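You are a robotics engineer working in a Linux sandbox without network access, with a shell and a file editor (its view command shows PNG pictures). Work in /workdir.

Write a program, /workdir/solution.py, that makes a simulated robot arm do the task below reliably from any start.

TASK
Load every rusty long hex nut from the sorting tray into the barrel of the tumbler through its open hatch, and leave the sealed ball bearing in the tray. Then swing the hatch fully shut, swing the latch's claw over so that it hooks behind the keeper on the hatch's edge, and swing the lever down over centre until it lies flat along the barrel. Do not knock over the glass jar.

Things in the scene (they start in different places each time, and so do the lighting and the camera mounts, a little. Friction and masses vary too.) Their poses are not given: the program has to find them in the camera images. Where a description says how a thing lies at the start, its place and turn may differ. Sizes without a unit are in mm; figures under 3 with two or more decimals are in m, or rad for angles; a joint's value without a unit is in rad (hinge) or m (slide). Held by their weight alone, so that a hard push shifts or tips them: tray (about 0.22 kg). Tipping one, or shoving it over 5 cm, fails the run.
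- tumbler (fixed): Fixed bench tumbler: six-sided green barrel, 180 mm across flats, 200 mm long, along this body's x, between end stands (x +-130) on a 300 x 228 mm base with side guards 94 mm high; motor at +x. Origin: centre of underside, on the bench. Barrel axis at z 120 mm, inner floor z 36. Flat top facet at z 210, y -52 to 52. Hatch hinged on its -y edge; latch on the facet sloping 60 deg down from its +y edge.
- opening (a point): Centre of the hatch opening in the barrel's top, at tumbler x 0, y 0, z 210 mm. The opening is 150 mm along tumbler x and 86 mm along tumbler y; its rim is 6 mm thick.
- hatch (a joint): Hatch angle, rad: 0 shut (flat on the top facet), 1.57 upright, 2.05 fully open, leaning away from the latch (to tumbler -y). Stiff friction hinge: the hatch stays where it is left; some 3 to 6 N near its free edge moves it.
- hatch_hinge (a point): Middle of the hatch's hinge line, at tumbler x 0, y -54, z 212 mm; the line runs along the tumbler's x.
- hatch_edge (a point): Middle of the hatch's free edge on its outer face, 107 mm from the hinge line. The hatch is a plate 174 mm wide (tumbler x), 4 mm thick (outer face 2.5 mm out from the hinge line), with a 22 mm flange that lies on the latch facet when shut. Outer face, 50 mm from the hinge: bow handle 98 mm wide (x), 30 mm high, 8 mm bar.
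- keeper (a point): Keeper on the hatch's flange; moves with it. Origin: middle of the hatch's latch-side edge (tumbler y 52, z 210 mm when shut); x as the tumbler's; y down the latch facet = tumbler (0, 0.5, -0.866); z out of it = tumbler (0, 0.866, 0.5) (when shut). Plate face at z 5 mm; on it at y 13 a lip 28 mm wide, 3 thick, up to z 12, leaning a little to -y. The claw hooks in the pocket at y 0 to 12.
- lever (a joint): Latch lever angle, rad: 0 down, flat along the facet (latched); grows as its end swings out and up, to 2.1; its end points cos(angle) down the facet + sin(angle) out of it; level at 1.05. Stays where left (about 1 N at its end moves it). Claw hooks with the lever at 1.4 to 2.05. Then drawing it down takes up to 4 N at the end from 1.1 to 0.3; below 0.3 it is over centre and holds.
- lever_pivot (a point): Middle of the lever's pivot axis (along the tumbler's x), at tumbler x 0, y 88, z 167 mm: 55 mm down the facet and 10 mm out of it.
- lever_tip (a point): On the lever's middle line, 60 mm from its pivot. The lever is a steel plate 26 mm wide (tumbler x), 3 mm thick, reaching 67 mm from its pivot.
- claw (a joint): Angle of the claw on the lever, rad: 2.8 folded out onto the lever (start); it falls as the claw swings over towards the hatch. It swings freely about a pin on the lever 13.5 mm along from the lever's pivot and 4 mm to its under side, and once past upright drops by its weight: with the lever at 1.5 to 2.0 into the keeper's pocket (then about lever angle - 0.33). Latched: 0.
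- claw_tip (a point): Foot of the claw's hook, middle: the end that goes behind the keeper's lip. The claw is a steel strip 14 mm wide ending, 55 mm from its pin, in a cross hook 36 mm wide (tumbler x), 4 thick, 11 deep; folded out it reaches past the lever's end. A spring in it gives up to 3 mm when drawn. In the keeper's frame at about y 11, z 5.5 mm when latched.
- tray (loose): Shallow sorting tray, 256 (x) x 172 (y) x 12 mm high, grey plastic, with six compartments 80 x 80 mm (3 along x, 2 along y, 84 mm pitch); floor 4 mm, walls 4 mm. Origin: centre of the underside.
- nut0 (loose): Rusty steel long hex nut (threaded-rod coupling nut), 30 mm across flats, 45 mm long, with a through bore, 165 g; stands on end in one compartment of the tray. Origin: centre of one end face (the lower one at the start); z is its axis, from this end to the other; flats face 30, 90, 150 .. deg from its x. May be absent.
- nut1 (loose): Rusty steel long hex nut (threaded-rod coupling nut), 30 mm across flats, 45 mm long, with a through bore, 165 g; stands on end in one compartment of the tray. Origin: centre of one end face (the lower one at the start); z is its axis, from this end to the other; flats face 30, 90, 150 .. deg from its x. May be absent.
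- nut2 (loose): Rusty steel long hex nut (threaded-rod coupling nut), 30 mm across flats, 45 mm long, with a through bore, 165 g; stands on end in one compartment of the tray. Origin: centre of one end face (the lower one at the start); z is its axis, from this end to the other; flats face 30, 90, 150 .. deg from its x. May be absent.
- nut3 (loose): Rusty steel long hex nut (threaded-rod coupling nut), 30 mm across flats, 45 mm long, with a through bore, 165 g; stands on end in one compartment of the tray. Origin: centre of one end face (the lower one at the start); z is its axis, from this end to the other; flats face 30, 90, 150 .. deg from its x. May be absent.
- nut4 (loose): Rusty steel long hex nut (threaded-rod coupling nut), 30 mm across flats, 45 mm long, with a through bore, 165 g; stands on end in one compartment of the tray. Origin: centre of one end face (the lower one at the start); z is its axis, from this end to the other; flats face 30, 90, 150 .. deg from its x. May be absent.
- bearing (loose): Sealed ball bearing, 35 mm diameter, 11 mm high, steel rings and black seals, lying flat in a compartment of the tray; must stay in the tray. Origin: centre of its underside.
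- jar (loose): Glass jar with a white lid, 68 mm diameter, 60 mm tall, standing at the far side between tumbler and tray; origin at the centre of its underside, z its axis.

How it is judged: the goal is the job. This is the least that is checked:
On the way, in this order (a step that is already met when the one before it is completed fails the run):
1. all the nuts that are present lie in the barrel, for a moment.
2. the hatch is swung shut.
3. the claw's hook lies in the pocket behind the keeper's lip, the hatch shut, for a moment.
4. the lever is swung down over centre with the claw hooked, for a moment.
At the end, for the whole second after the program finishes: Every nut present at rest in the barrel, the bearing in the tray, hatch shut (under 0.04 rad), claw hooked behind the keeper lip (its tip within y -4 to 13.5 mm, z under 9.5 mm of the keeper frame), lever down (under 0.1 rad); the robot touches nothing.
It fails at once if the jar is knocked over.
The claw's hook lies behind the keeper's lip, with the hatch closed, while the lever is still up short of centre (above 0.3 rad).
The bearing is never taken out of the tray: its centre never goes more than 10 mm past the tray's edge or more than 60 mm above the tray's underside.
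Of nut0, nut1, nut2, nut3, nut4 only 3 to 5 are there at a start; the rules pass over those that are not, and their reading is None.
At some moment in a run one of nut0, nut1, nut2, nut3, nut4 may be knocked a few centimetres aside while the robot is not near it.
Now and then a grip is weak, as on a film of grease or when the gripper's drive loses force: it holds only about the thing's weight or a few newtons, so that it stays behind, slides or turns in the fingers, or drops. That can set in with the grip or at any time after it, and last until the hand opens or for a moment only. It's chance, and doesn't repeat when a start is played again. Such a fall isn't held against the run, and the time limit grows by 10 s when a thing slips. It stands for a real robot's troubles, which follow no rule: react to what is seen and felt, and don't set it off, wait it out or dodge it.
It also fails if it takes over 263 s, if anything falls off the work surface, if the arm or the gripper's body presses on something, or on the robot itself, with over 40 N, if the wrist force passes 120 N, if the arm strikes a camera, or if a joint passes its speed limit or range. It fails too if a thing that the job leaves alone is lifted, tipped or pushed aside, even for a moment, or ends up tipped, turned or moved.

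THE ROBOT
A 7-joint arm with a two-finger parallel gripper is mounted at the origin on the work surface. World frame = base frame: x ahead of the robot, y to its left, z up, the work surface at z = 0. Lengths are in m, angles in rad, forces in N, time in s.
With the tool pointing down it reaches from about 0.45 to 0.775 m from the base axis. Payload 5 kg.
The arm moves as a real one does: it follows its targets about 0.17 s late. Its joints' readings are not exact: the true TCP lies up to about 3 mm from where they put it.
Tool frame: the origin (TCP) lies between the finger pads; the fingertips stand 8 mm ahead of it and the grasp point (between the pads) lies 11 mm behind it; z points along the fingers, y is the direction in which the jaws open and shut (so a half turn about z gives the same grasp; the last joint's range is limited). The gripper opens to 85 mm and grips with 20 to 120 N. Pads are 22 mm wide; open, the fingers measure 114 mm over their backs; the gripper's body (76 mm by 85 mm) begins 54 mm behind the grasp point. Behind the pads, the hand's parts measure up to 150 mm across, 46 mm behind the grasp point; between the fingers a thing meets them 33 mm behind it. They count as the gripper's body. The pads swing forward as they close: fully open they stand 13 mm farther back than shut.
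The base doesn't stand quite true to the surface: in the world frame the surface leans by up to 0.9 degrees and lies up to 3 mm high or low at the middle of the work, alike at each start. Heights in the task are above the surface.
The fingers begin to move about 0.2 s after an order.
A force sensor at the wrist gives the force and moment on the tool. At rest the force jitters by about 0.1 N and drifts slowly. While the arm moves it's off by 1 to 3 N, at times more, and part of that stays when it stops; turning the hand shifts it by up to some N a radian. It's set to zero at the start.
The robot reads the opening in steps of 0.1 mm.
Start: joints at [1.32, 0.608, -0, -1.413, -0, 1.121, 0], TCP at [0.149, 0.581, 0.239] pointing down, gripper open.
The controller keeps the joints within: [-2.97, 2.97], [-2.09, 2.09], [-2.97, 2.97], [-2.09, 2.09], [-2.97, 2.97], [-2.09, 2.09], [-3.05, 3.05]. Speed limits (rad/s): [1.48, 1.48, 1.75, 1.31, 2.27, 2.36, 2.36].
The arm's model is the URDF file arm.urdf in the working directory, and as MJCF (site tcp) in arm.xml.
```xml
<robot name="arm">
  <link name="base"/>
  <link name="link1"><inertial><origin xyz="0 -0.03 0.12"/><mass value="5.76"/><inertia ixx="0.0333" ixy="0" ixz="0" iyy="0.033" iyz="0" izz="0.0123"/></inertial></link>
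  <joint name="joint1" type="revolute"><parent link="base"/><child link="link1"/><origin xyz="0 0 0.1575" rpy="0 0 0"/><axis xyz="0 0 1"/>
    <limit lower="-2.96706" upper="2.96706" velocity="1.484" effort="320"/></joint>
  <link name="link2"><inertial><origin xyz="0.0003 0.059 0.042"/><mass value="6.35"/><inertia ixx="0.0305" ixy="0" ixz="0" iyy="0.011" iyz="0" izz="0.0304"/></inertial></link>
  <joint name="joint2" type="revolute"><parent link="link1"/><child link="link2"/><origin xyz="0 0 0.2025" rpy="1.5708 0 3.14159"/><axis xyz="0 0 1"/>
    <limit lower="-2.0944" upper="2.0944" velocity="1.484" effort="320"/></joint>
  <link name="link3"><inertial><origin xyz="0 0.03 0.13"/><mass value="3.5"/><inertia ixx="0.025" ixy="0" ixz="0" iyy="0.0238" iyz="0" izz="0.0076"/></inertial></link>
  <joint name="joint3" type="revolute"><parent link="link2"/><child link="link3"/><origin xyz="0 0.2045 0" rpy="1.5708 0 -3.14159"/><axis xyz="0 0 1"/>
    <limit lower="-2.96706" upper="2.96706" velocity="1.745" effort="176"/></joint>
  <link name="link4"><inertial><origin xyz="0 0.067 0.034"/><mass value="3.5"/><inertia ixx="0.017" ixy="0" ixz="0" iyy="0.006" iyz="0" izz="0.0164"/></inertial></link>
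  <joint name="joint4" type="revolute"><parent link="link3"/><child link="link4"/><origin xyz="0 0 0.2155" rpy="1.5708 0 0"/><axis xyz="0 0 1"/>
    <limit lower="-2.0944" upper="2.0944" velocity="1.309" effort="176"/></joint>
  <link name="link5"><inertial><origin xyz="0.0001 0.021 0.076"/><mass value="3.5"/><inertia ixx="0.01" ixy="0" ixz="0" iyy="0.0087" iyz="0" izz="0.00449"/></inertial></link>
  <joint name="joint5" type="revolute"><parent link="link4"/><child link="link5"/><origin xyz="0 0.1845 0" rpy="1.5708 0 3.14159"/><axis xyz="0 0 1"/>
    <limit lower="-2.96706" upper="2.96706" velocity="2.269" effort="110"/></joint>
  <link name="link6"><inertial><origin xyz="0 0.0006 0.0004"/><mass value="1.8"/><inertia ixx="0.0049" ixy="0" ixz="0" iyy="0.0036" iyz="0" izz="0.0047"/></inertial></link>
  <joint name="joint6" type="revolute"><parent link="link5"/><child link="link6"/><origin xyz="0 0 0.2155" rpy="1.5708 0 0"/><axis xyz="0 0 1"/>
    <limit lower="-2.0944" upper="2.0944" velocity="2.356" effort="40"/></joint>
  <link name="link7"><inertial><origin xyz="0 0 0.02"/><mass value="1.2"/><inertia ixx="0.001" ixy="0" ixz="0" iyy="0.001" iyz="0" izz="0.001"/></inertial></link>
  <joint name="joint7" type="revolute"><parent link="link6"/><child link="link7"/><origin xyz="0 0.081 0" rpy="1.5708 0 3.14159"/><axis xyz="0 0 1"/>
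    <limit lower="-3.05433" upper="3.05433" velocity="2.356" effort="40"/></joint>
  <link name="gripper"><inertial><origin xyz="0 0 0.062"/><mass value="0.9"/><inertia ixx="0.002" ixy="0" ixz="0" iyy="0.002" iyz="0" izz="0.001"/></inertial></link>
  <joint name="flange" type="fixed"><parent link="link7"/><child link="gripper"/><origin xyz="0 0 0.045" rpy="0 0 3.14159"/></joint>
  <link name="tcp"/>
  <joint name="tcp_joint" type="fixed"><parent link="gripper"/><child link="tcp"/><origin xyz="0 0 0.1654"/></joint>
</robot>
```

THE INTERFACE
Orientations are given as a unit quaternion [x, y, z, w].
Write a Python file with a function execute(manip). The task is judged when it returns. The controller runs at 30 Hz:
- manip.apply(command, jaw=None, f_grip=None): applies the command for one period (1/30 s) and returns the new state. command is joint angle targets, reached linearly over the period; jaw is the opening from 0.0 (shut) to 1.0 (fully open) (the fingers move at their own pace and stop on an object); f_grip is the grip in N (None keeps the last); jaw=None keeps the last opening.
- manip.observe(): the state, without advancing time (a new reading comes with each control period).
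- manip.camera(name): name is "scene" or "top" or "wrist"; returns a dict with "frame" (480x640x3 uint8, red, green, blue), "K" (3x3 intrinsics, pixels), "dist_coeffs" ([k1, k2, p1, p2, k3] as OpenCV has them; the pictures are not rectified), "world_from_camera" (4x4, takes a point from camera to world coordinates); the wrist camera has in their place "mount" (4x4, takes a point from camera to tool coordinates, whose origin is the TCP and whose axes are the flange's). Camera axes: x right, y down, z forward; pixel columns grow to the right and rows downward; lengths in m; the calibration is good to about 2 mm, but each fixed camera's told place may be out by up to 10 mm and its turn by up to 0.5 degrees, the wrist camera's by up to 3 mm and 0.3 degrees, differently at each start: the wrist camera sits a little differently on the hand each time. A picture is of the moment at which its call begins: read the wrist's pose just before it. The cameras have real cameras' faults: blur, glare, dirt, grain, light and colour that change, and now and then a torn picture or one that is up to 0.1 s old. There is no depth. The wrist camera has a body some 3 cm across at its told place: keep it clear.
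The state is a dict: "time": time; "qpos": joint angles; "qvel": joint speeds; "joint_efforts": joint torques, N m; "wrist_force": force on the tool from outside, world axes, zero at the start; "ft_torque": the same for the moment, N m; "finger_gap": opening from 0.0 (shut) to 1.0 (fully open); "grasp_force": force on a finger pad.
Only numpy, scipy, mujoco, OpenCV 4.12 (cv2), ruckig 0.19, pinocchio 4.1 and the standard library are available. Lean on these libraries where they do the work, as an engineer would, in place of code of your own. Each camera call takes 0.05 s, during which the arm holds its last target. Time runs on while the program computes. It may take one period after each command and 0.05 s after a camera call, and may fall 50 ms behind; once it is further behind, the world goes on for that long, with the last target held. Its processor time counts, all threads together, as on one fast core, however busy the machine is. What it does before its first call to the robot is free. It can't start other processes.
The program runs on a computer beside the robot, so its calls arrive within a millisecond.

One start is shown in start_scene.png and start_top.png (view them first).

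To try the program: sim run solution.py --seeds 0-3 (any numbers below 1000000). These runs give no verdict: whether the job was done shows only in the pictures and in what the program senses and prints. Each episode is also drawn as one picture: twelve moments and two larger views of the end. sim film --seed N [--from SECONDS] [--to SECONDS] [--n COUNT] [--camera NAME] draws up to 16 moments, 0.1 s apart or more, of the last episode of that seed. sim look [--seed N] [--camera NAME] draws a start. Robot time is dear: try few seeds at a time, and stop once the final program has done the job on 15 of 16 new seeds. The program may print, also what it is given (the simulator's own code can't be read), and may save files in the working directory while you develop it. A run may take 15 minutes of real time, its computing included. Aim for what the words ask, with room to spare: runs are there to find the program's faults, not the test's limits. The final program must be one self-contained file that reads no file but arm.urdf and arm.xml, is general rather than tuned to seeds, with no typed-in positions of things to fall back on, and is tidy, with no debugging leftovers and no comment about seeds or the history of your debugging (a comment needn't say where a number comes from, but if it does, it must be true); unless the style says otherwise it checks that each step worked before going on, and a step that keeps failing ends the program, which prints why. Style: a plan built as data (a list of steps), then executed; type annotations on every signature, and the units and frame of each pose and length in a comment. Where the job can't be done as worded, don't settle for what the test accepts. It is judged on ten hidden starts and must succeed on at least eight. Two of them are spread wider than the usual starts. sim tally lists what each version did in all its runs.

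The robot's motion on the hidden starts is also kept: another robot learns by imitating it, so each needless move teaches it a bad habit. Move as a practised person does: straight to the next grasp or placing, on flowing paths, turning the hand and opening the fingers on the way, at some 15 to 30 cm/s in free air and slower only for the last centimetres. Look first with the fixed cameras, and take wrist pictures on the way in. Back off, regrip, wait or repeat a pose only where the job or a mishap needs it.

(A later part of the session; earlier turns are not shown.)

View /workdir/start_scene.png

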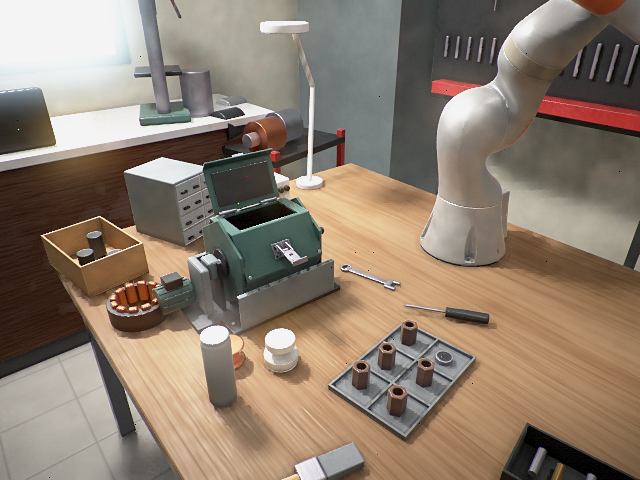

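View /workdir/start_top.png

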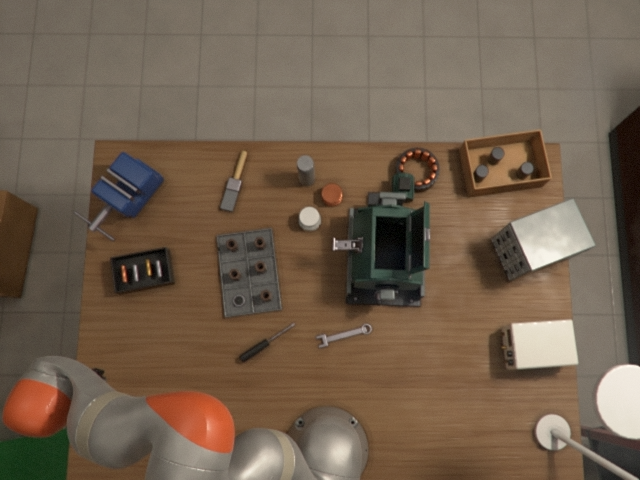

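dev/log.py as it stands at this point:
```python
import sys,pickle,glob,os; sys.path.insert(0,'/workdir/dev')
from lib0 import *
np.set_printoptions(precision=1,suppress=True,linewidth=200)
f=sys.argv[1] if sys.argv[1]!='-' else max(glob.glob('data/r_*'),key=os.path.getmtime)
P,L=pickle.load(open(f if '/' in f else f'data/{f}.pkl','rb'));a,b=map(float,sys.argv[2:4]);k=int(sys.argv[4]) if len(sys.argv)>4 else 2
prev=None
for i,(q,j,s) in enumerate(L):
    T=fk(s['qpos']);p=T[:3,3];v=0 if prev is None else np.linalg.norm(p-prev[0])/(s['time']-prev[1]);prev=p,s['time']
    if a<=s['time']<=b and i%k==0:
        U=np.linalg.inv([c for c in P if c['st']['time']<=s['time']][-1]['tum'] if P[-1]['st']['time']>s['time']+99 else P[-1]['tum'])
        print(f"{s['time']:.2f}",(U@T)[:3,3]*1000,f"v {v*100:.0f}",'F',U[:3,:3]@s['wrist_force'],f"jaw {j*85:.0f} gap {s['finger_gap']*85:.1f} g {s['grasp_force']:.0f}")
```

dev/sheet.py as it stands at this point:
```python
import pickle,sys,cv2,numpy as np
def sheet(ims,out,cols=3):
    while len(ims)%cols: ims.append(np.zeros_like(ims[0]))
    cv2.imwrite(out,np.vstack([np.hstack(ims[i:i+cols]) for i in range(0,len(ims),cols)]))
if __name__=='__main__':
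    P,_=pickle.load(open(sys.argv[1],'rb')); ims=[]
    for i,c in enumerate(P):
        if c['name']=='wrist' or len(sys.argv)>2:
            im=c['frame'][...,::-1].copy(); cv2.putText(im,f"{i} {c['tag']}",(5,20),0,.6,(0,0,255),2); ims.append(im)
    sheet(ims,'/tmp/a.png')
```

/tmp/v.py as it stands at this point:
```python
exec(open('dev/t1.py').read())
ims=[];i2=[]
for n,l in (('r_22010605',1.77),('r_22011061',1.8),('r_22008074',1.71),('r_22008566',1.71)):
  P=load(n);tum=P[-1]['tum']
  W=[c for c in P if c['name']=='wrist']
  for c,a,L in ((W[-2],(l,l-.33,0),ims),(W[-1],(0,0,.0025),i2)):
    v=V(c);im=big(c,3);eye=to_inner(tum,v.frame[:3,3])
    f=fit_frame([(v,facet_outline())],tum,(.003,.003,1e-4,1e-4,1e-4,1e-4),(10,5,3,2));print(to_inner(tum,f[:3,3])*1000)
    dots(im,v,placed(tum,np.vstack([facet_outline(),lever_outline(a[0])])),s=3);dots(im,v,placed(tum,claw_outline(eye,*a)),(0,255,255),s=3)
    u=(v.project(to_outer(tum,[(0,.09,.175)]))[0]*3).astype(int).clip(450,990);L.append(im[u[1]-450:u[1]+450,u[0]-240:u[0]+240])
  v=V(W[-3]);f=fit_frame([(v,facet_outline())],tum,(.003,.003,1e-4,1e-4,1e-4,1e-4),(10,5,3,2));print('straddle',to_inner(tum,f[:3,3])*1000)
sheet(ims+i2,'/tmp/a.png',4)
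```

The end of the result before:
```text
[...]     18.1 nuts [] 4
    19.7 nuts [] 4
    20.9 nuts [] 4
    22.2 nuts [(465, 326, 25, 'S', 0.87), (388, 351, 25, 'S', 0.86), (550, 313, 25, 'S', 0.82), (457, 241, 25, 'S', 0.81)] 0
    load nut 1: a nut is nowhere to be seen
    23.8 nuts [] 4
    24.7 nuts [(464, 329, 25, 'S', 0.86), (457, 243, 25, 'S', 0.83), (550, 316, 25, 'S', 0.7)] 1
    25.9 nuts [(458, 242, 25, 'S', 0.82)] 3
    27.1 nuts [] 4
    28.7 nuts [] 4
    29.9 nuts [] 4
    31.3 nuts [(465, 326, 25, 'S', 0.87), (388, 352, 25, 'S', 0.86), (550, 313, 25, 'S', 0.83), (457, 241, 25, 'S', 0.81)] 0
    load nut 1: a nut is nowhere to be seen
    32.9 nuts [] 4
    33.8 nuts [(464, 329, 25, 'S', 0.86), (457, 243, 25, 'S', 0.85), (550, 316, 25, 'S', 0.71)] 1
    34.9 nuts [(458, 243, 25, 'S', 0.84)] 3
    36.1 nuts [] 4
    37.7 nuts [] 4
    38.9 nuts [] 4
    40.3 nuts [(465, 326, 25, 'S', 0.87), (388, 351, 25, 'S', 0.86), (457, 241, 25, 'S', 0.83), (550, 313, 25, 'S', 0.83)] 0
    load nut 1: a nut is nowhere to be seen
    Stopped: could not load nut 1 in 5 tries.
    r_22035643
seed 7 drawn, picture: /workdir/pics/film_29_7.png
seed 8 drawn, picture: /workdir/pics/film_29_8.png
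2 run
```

```bash
cd /workdir; cat > dev/sel.py <<'E'
exec(open('/workdir/dev/t1.py').read())
P=load(sys.argv[1]); ims=[]
for i,c in enumerate(P):
    if c['name']=='wrist' and any(float(a)<=c['st']['time']<=float(b) for a,b in (r.split('-') for r in sys.argv[3:])):
        im=c['frame'][...,::-1].copy(); cv2.putText(im,f"{i} {c['tag']}",(5,20),0,.6,(0,0,255),2); ims.append(im)
sheet(ims,sys.argv[2])
E
python dev/sel.py r_22044220 /tmp/a.png 5-7 17-25 35-36 51-53; python dev/sel.py r_22035643 /tmp/b.png 5-14;  python dev/log.py r_22044220 47 48.5 2; python dev/log.py r_22044220 53 55.5 3
```

View /tmp/a.png

View /tmp/b.png

View /workdir/pics/film_29_8.png

View /workdir/pics/film_29_7.png

```text
47.00 [-101.6  178.3  251.1] v 26 F [-1.5 -1.  -0.8] jaw 0 gap 29.0 g 49
47.07 [-92.5 163.6 253.9] v 26 F [-1.2  0.4 -0.9] jaw 0 gap 29.0 g 49
47.13 [-83.1 148.7 255.7] v 27 F [-2.5  1.1 -1.9] jaw 0 gap 29.0 g 49
47.20 [-73.6 133.6 257.1] v 27 F [-1.2 -0.2 -1.5] jaw 0 gap 29.0 g 49
47.27 [-64.  118.5 258.2] v 27 F [ 0.8  0.7 -0.1] jaw 0 gap 29.0 g 49
47.33 [-54.4 103.3 259.1] v 27 F [1.6 0.4 1.5] jaw 0 gap 29.0 g 49
47.40 [-44.9  88.2 259.9] v 27 F [-0.4 -0.1 -1.6] jaw 0 gap 29.0 g 49
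47.47 [-36.   73.2 260.1] v 26 F [ 1.4 -0.9 -1.1] jaw 36 gap 29.0 g 49
47.53 [-28.8  58.8 259. ] v 24 F [ 2.3 -0.6 -2.7] jaw 36 gap 29.0 g 49
47.60 [-23.6  45.3 255.9] v 22 F [ 2.2 -0.5 -2.1] jaw 0 gap 29.0 g 49
47.67 [-20.7  33.1 250.9] v 20 F [3.4 0.4 1.5] jaw 0 gap 32.6 g 0
47.73 [-19.3  22.6 244.5] v 18 F [ 1.8 -0.4 -0.3] jaw 0 gap 35.7 g 0
47.80 [-18.7  14.6 236.8] v 16 F [-0.2 -1.5  0.2] jaw 0 gap 32.2 g 0
47.87 [-18.4   9.5 228.2] v 15 F [-1.1 -1.6 -0.1] jaw 0 gap 22.5 g 0
48.03 [-18.4   5.1 209.9] v 8 F [-1.  -0.4  2.8] jaw 48 gap 0.2 g 0
48.10 [-18.3   4.6 202.4] v 12 F [-0.1  1.  -0.7] jaw 48 gap 0.0 g 0
48.17 [-18.4   4.5 195.7] v 9 F [-0.9  0.8 -1.8] jaw 0 gap 0.0 g 0
48.23 [-18.7   4.4 193.4] v 1 F [-0.6  0.3 -3.4] jaw 0 gap 8.3 g 0
48.30 [-18.6   4.4 197.8] v 9 F [-0.8  0.4 -2.9] jaw 0 gap 18.2 g 0
48.37 [-18.4   4.3 208. ] v 17 F [-1.1 -0.5 -2.8] jaw 0 gap 21.1 g 0
48.43 [-18.    4.2 222.1] v 22 F [-1.6  0.2 -1.2] jaw 0 gap 11.6 g 0
48.50 [-17.4   3.8 238.2] v 25 F [ 0.7  0.8 -1.5] jaw 0 gap 1.7 g 0
53.07 [  0.1 159.4 189.7] v 20 F [-0.5  1.6 -1.6] jaw 0 gap 0.0 g 0
53.17 [  0.1 166.  171.1] v 20 F [-1.1  0.9 -2.7] jaw 0 gap 0.0 g 0
53.27 [  0.1 172.7 152.4] v 20 F [ 0.2  2.1 -0.4] jaw 0 gap 0.0 g 0
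53.37 [ -0.  178.5 133.9] v 19 F [ 2.2  1.  -0.9] jaw 0 gap 0.0 g 0
53.47 [ -0.4 180.5 117.3] v 16 F [ 0.6  1.8 -1. ] jaw 0 gap 0.0 g 0
53.57 [ -0.8 176.9 104. ] v 13 F [ 0.3 -0.6  0.2] jaw 0 gap 0.0 g 0
53.67 [ -1. 170.  95.] v 10 F [ 0.5 -0.2 -3.1] jaw 0 gap 0.0 g 0
53.77 [ -0.9 163.   91.9] v 7 F [ 0.   0.1 -3.2] jaw 0 gap 0.0 g 0
53.87 [ -0.8 156.6  93.8] v 7 F [ 0.7  1.6 -0.7] jaw 0 gap 0.0 g 0
53.97 [ -0.6 150.7  98.4] v 8 F [ 0.8  1.6 -0.9] jaw 0 gap 0.0 g 0
54.07 [ -0.5 145.1 103.7] v 8 F [-0.1  0.3 -1.2] jaw 0 gap 0.0 g 0
54.17 [ -0.4 141.3 108.9] v 5 F [ -0.9  20.9 -23.4] jaw 0 gap -0.0 g 15
54.27 [ -0.2 143.3 112. ] v 4 F [ -3.   40.7 -33.9] jaw 0 gap -0.0 g 26
54.37 [ -0.5 144.  110.1] v 3 F [-0.9  7.2 -7.9] jaw 0 gap -0.0 g 4
54.47 [ -0.5 143.9 108.4] v 2 F [-0.4  0.8 -1.8] jaw 0 gap 0.0 g 0
54.57 [ -0.5 144.3 107.5] v 1 F [-0.3  0.6 -1.2] jaw 0 gap 0.0 g 0
54.67 [ -0.5 144.5 107.2] v 0 F [-0.3  0.4 -1.2] jaw 0 gap 0.0 g 0
54.77 [ -0.5 144.6 107.2] v 0 F [ 0.  -0.  -1.4] jaw 0 gap 0.0 g 0
54.87 [ -0.5 146.2 108.5] v 3 F [ 0.6 -0.6 -2. ] jaw 0 gap 0.0 g 0
54.97 [ -0.4 152.1 113.5] v 10 F [-1.3 -2.  -2.1] jaw 0 gap 0.0 g 0
55.07 [ -0.2 163.1 122.6] v 16 F [-2.  -0.8 -1.7] jaw 0 gap 0.0 g 0
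55.17 [ -0.3 174.7 134.4] v 16 F [-0.6  1.5 -3. ] jaw 0 gap 0.0 g 0
55.27 [ -0.4 180.2 148.4] v 15 F [-0.8  1.8 -1. ] jaw 0 gap 0.0 g 0
55.37 [ -0.3 177.8 164.6] v 17 F [-0.4  0.1 -1.7] jaw 0 gap 0.0 g 0
55.47 [ -0.3 170.8 181.9] v 19 F [-0.4  0.8 -1. ] jaw 0 gap 0.0 g 0
```

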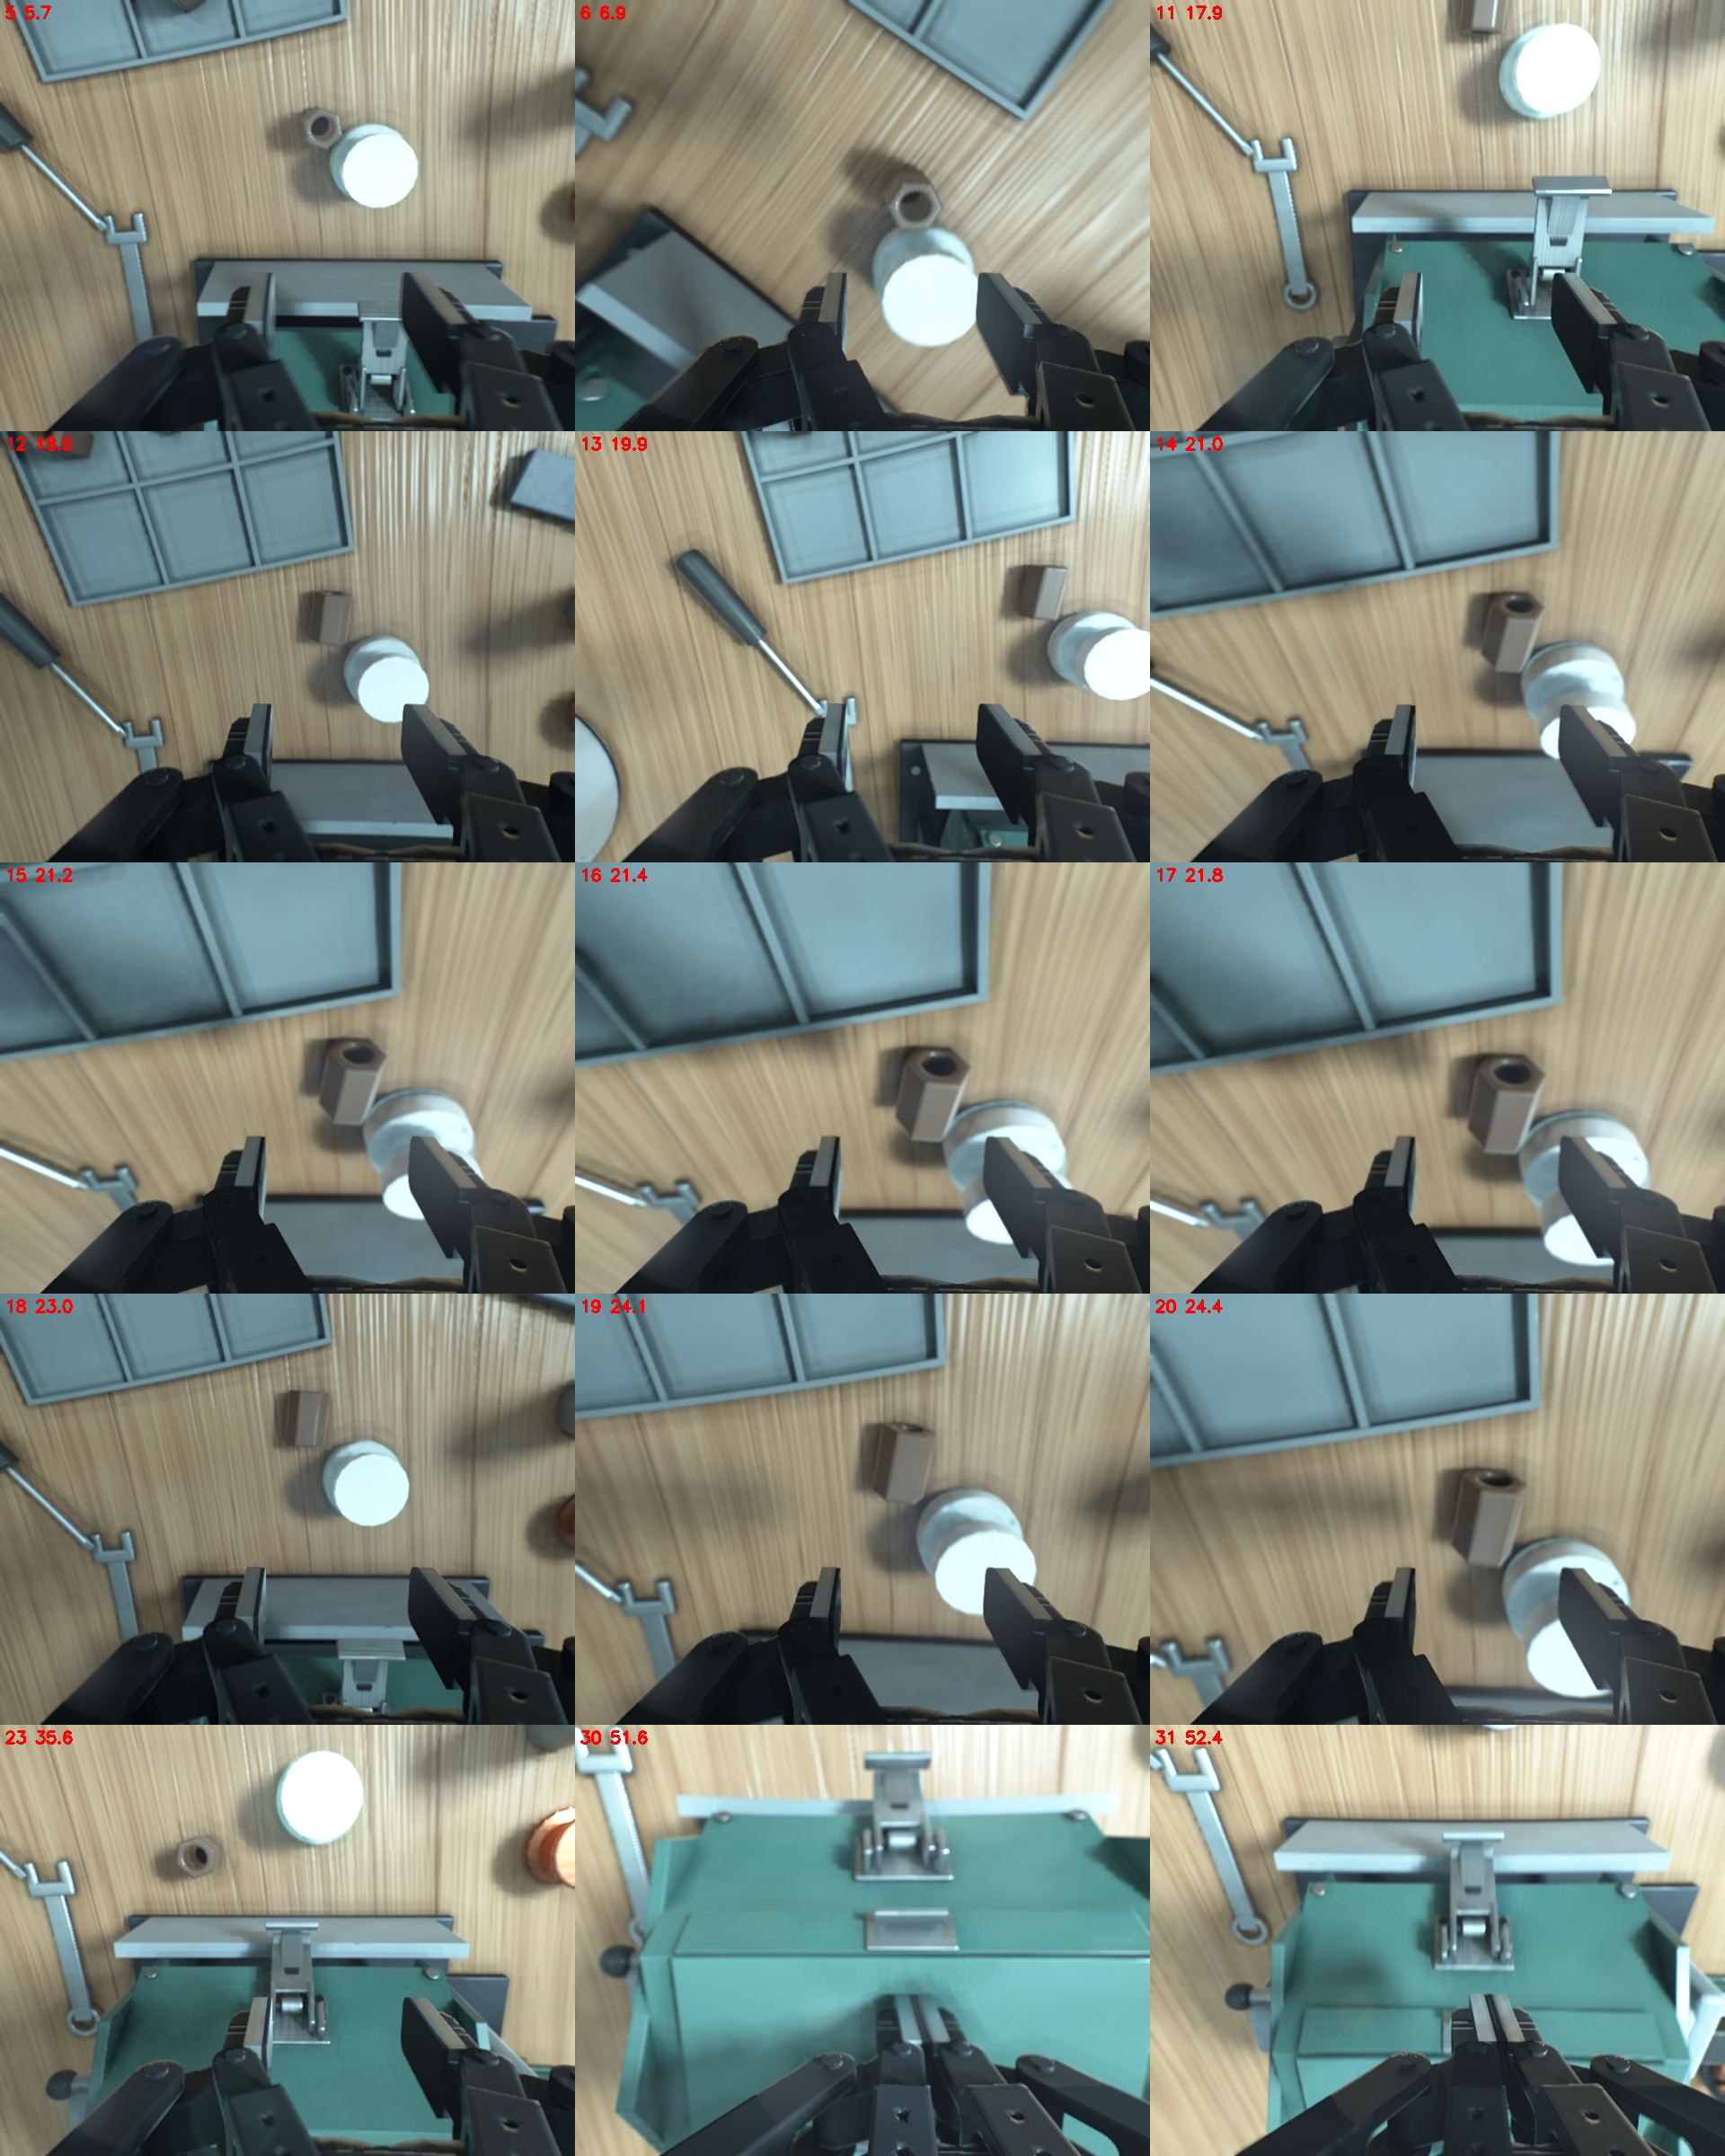

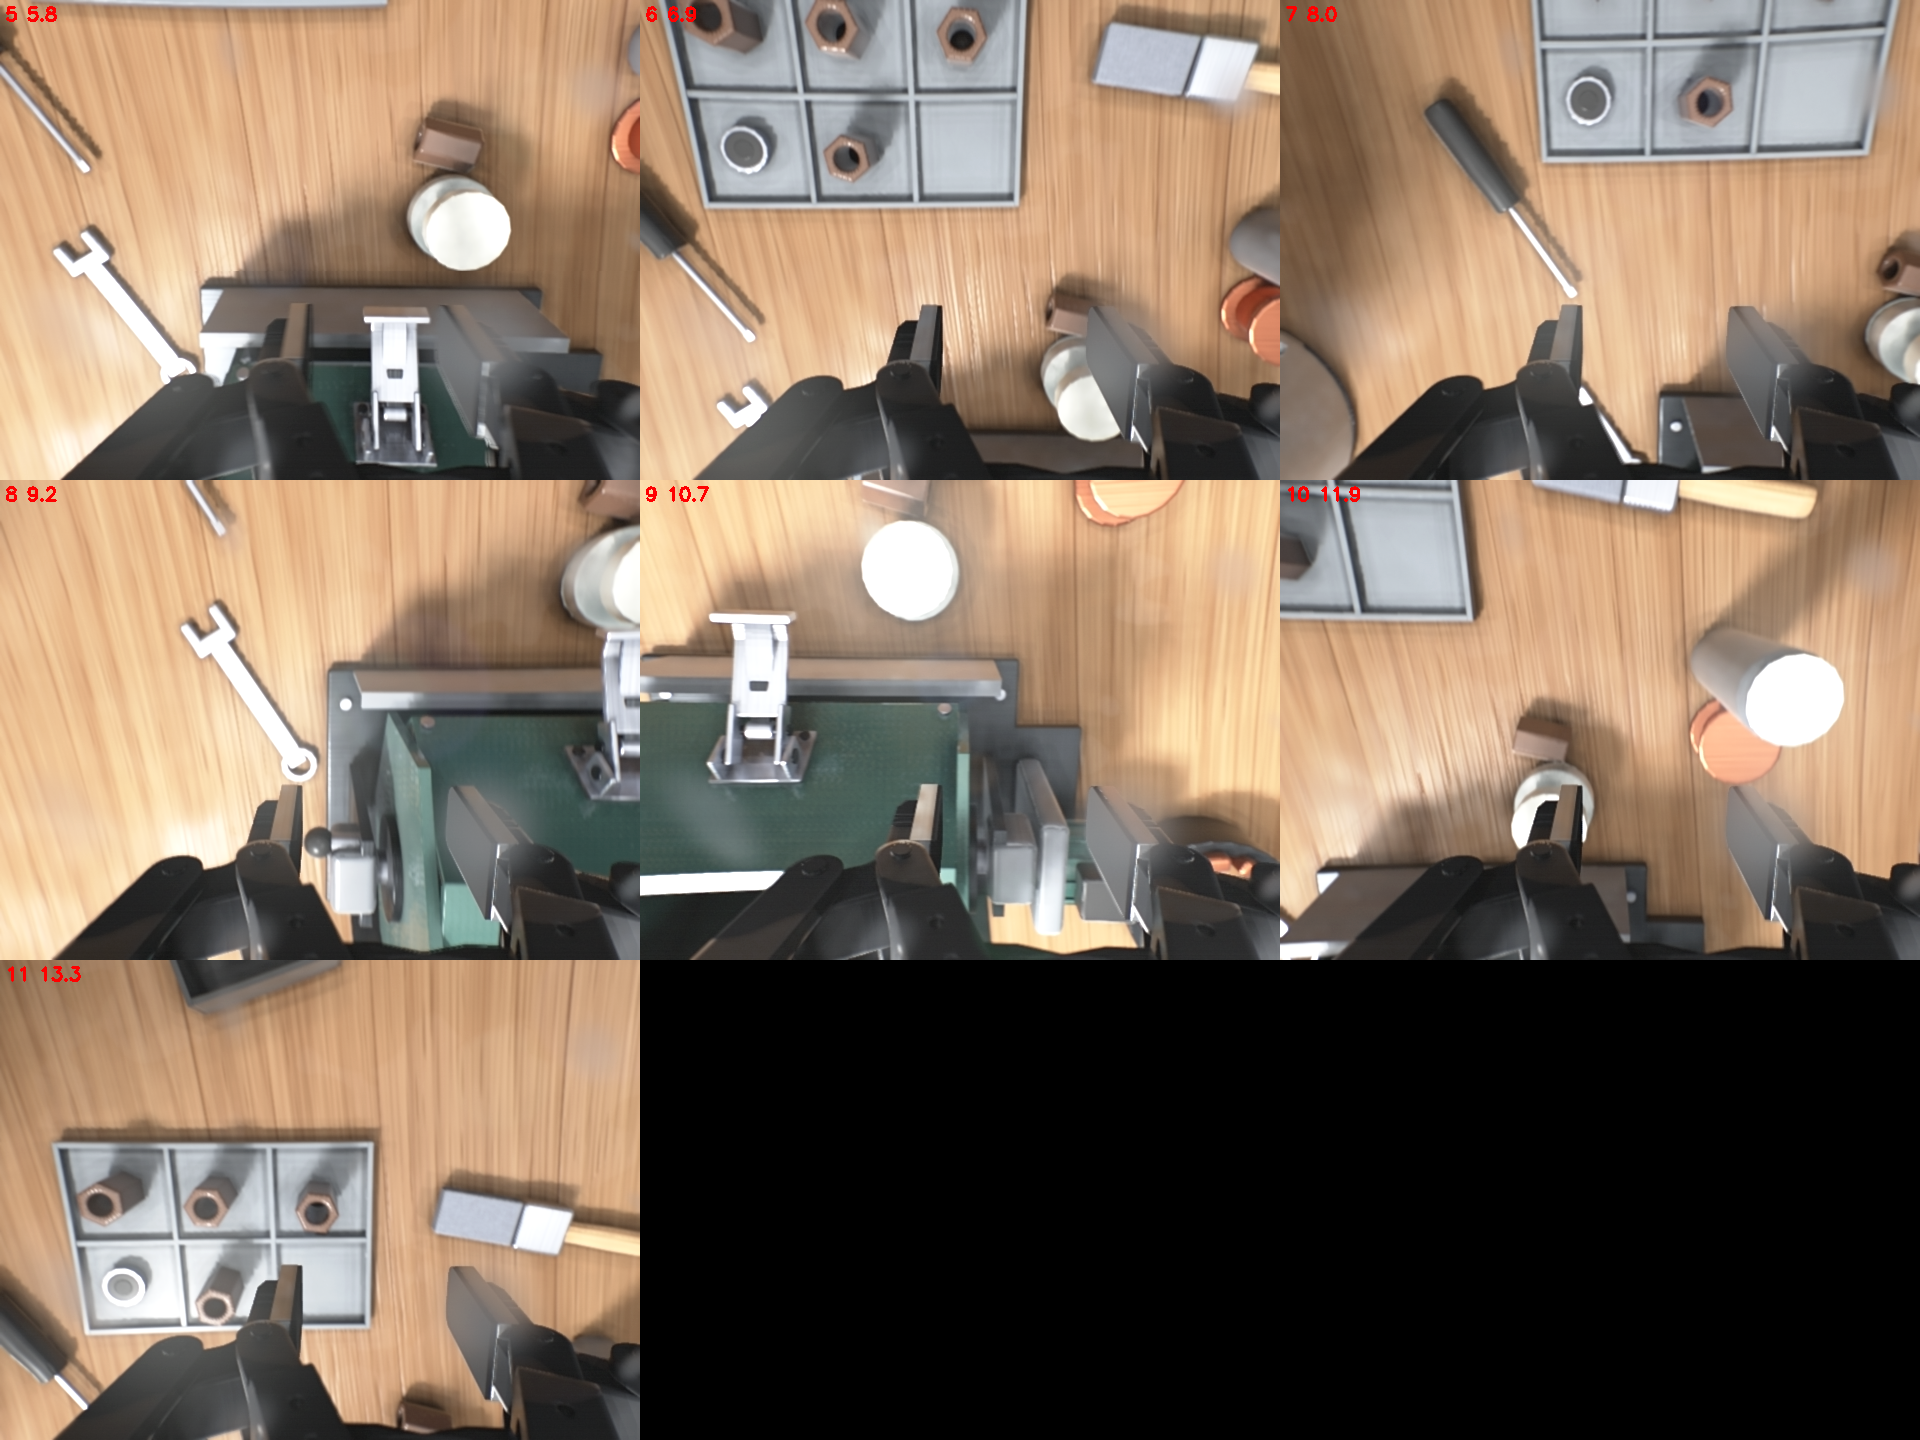

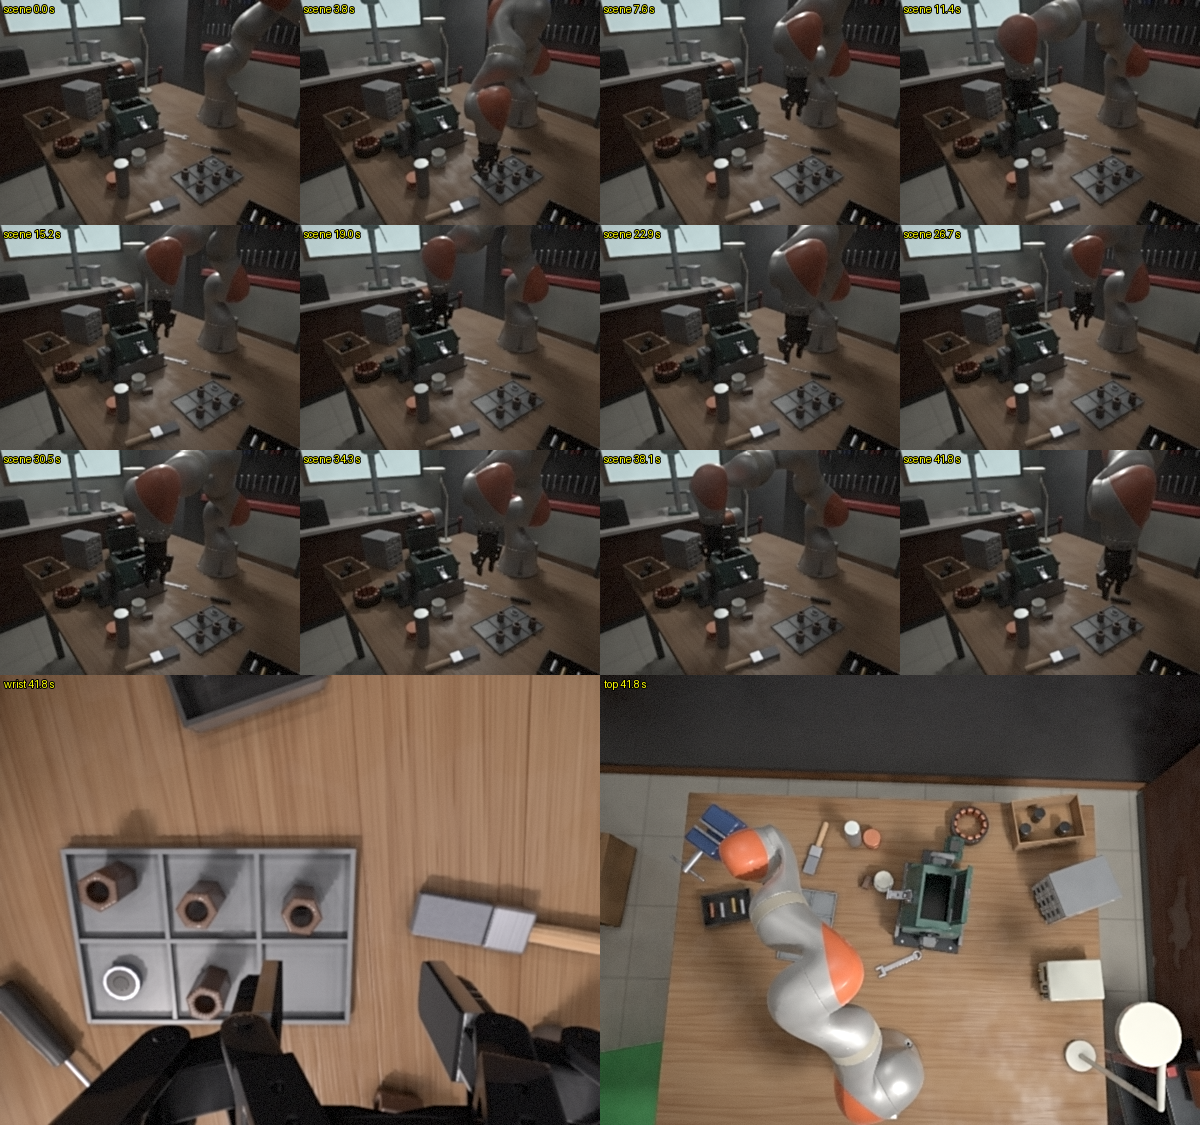

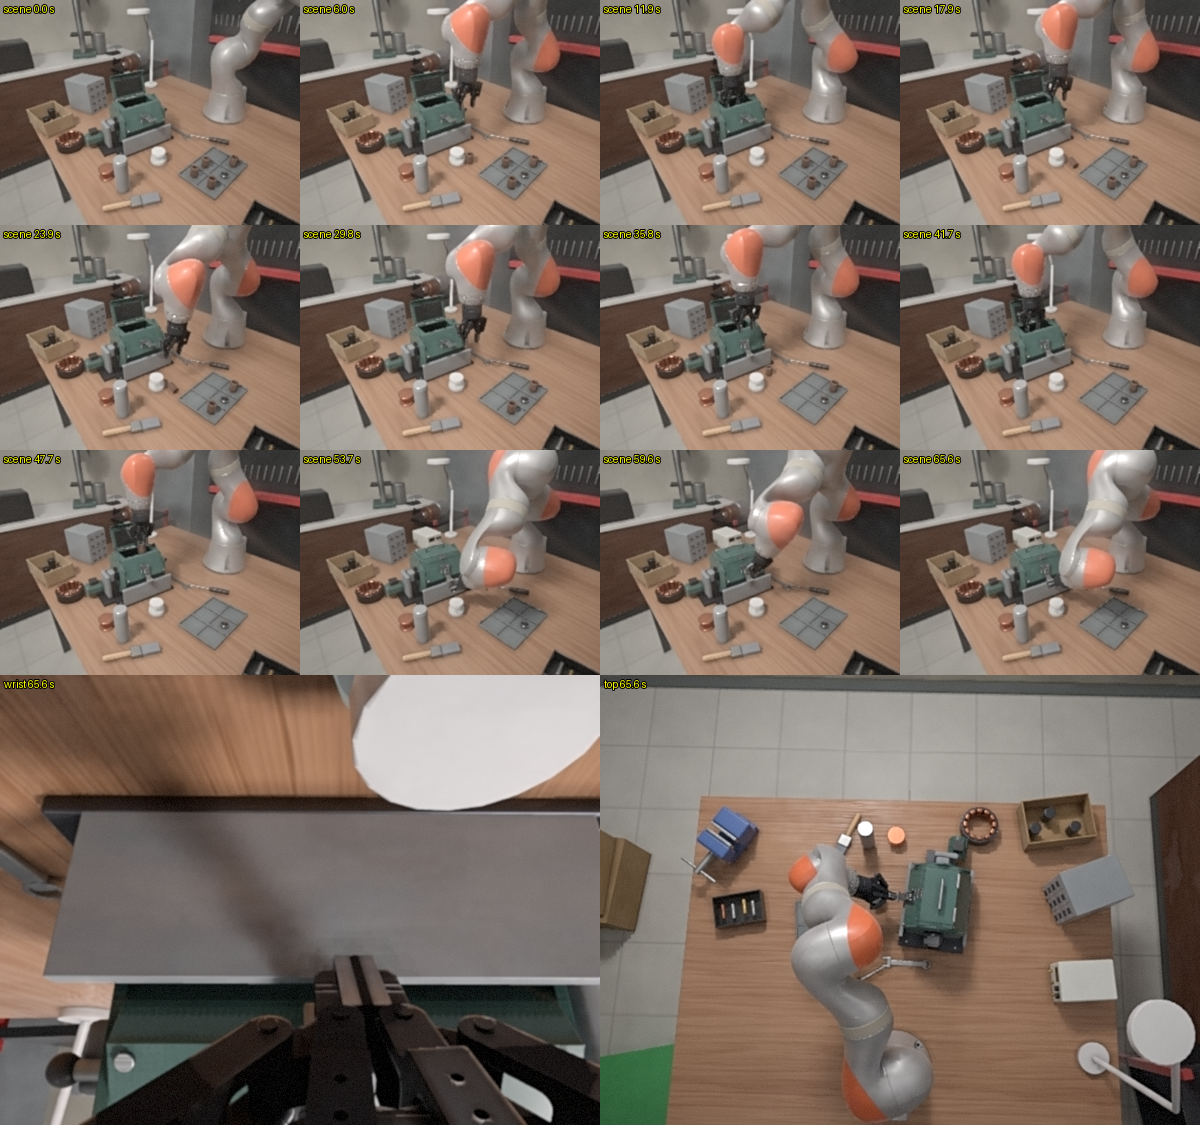

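```bash
cd /workdir; cat > /tmp/v.py <<'E'
exec(open('dev/t1.py').read())
ims=[]
for n,I in (('r_22044220',(5,12,16,20)),('r_22035643',(5,10)),('r_22008566',(4,)),('r_21929885',(4,)),('r_21953811',(4,))):
  P=load(n)
  for i in I:
    v=V(P[i]);L=cv2.GaussianBlur(v.log_rgb,(0,0),2);a=L[...,0]+L[...,2]-2*L[...,1];b=L[...,0]-L[...,2];m=(v.hidden==0)&(b>np.percentile(b,60))
    ims+=[big(P[i],.5),cv2.resize(np.dstack([np.clip(100+(a-np.median(a[m]))*800,0,255).astype(np.uint8)]*3),None,fx=.5,fy=.5)]
sheet(ims,'/tmp/a.png',6)
P=load('r_22035643')
for i in (5,10):
  v=V(P[i]);
  for n in find_nuts(v,P[i]['tray'],P[i]['T'][:3,3]-(0,.07,0),(.24,.2),False):print(i,n.centre,n.support)
E
python /tmp/v.py
```

View /tmp/a.png

```text
5 [0.628 0.092 0.014] 0.382351815700531
5 [0.502 0.171 0.014] 0.2759096622467041
5 [0.576 0.004 0.014] 0.25468435883522034
5 [0.451 0.176 0.014] 0.1775551736354828
5 [0.413 0.18  0.014] 0.14833621680736542
5 [0.487 0.173 0.014] 0.26511967182159424
5 [ 0.595 -0.023  0.014] 0.3995663821697235
5 [0.564 0.166 0.014] 0.1186969205737114
10 [0.634 0.101 0.014] 0.38200893998146057
10 [0.625 0.088 0.014] 0.4726479947566986
10 [0.781 0.061 0.015] 0.38184893131256104
10 [0.492 0.179 0.014] 0.3533841073513031
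10 [0.509 0.175 0.014] 0.3210136294364929
10 [ 0.665 -0.064  0.014] 0.10419262945652008
10 [ 0.678 -0.058  0.015] 0.3224179744720459
10 [0.788 0.15  0.015] 0.3040166199207306
```

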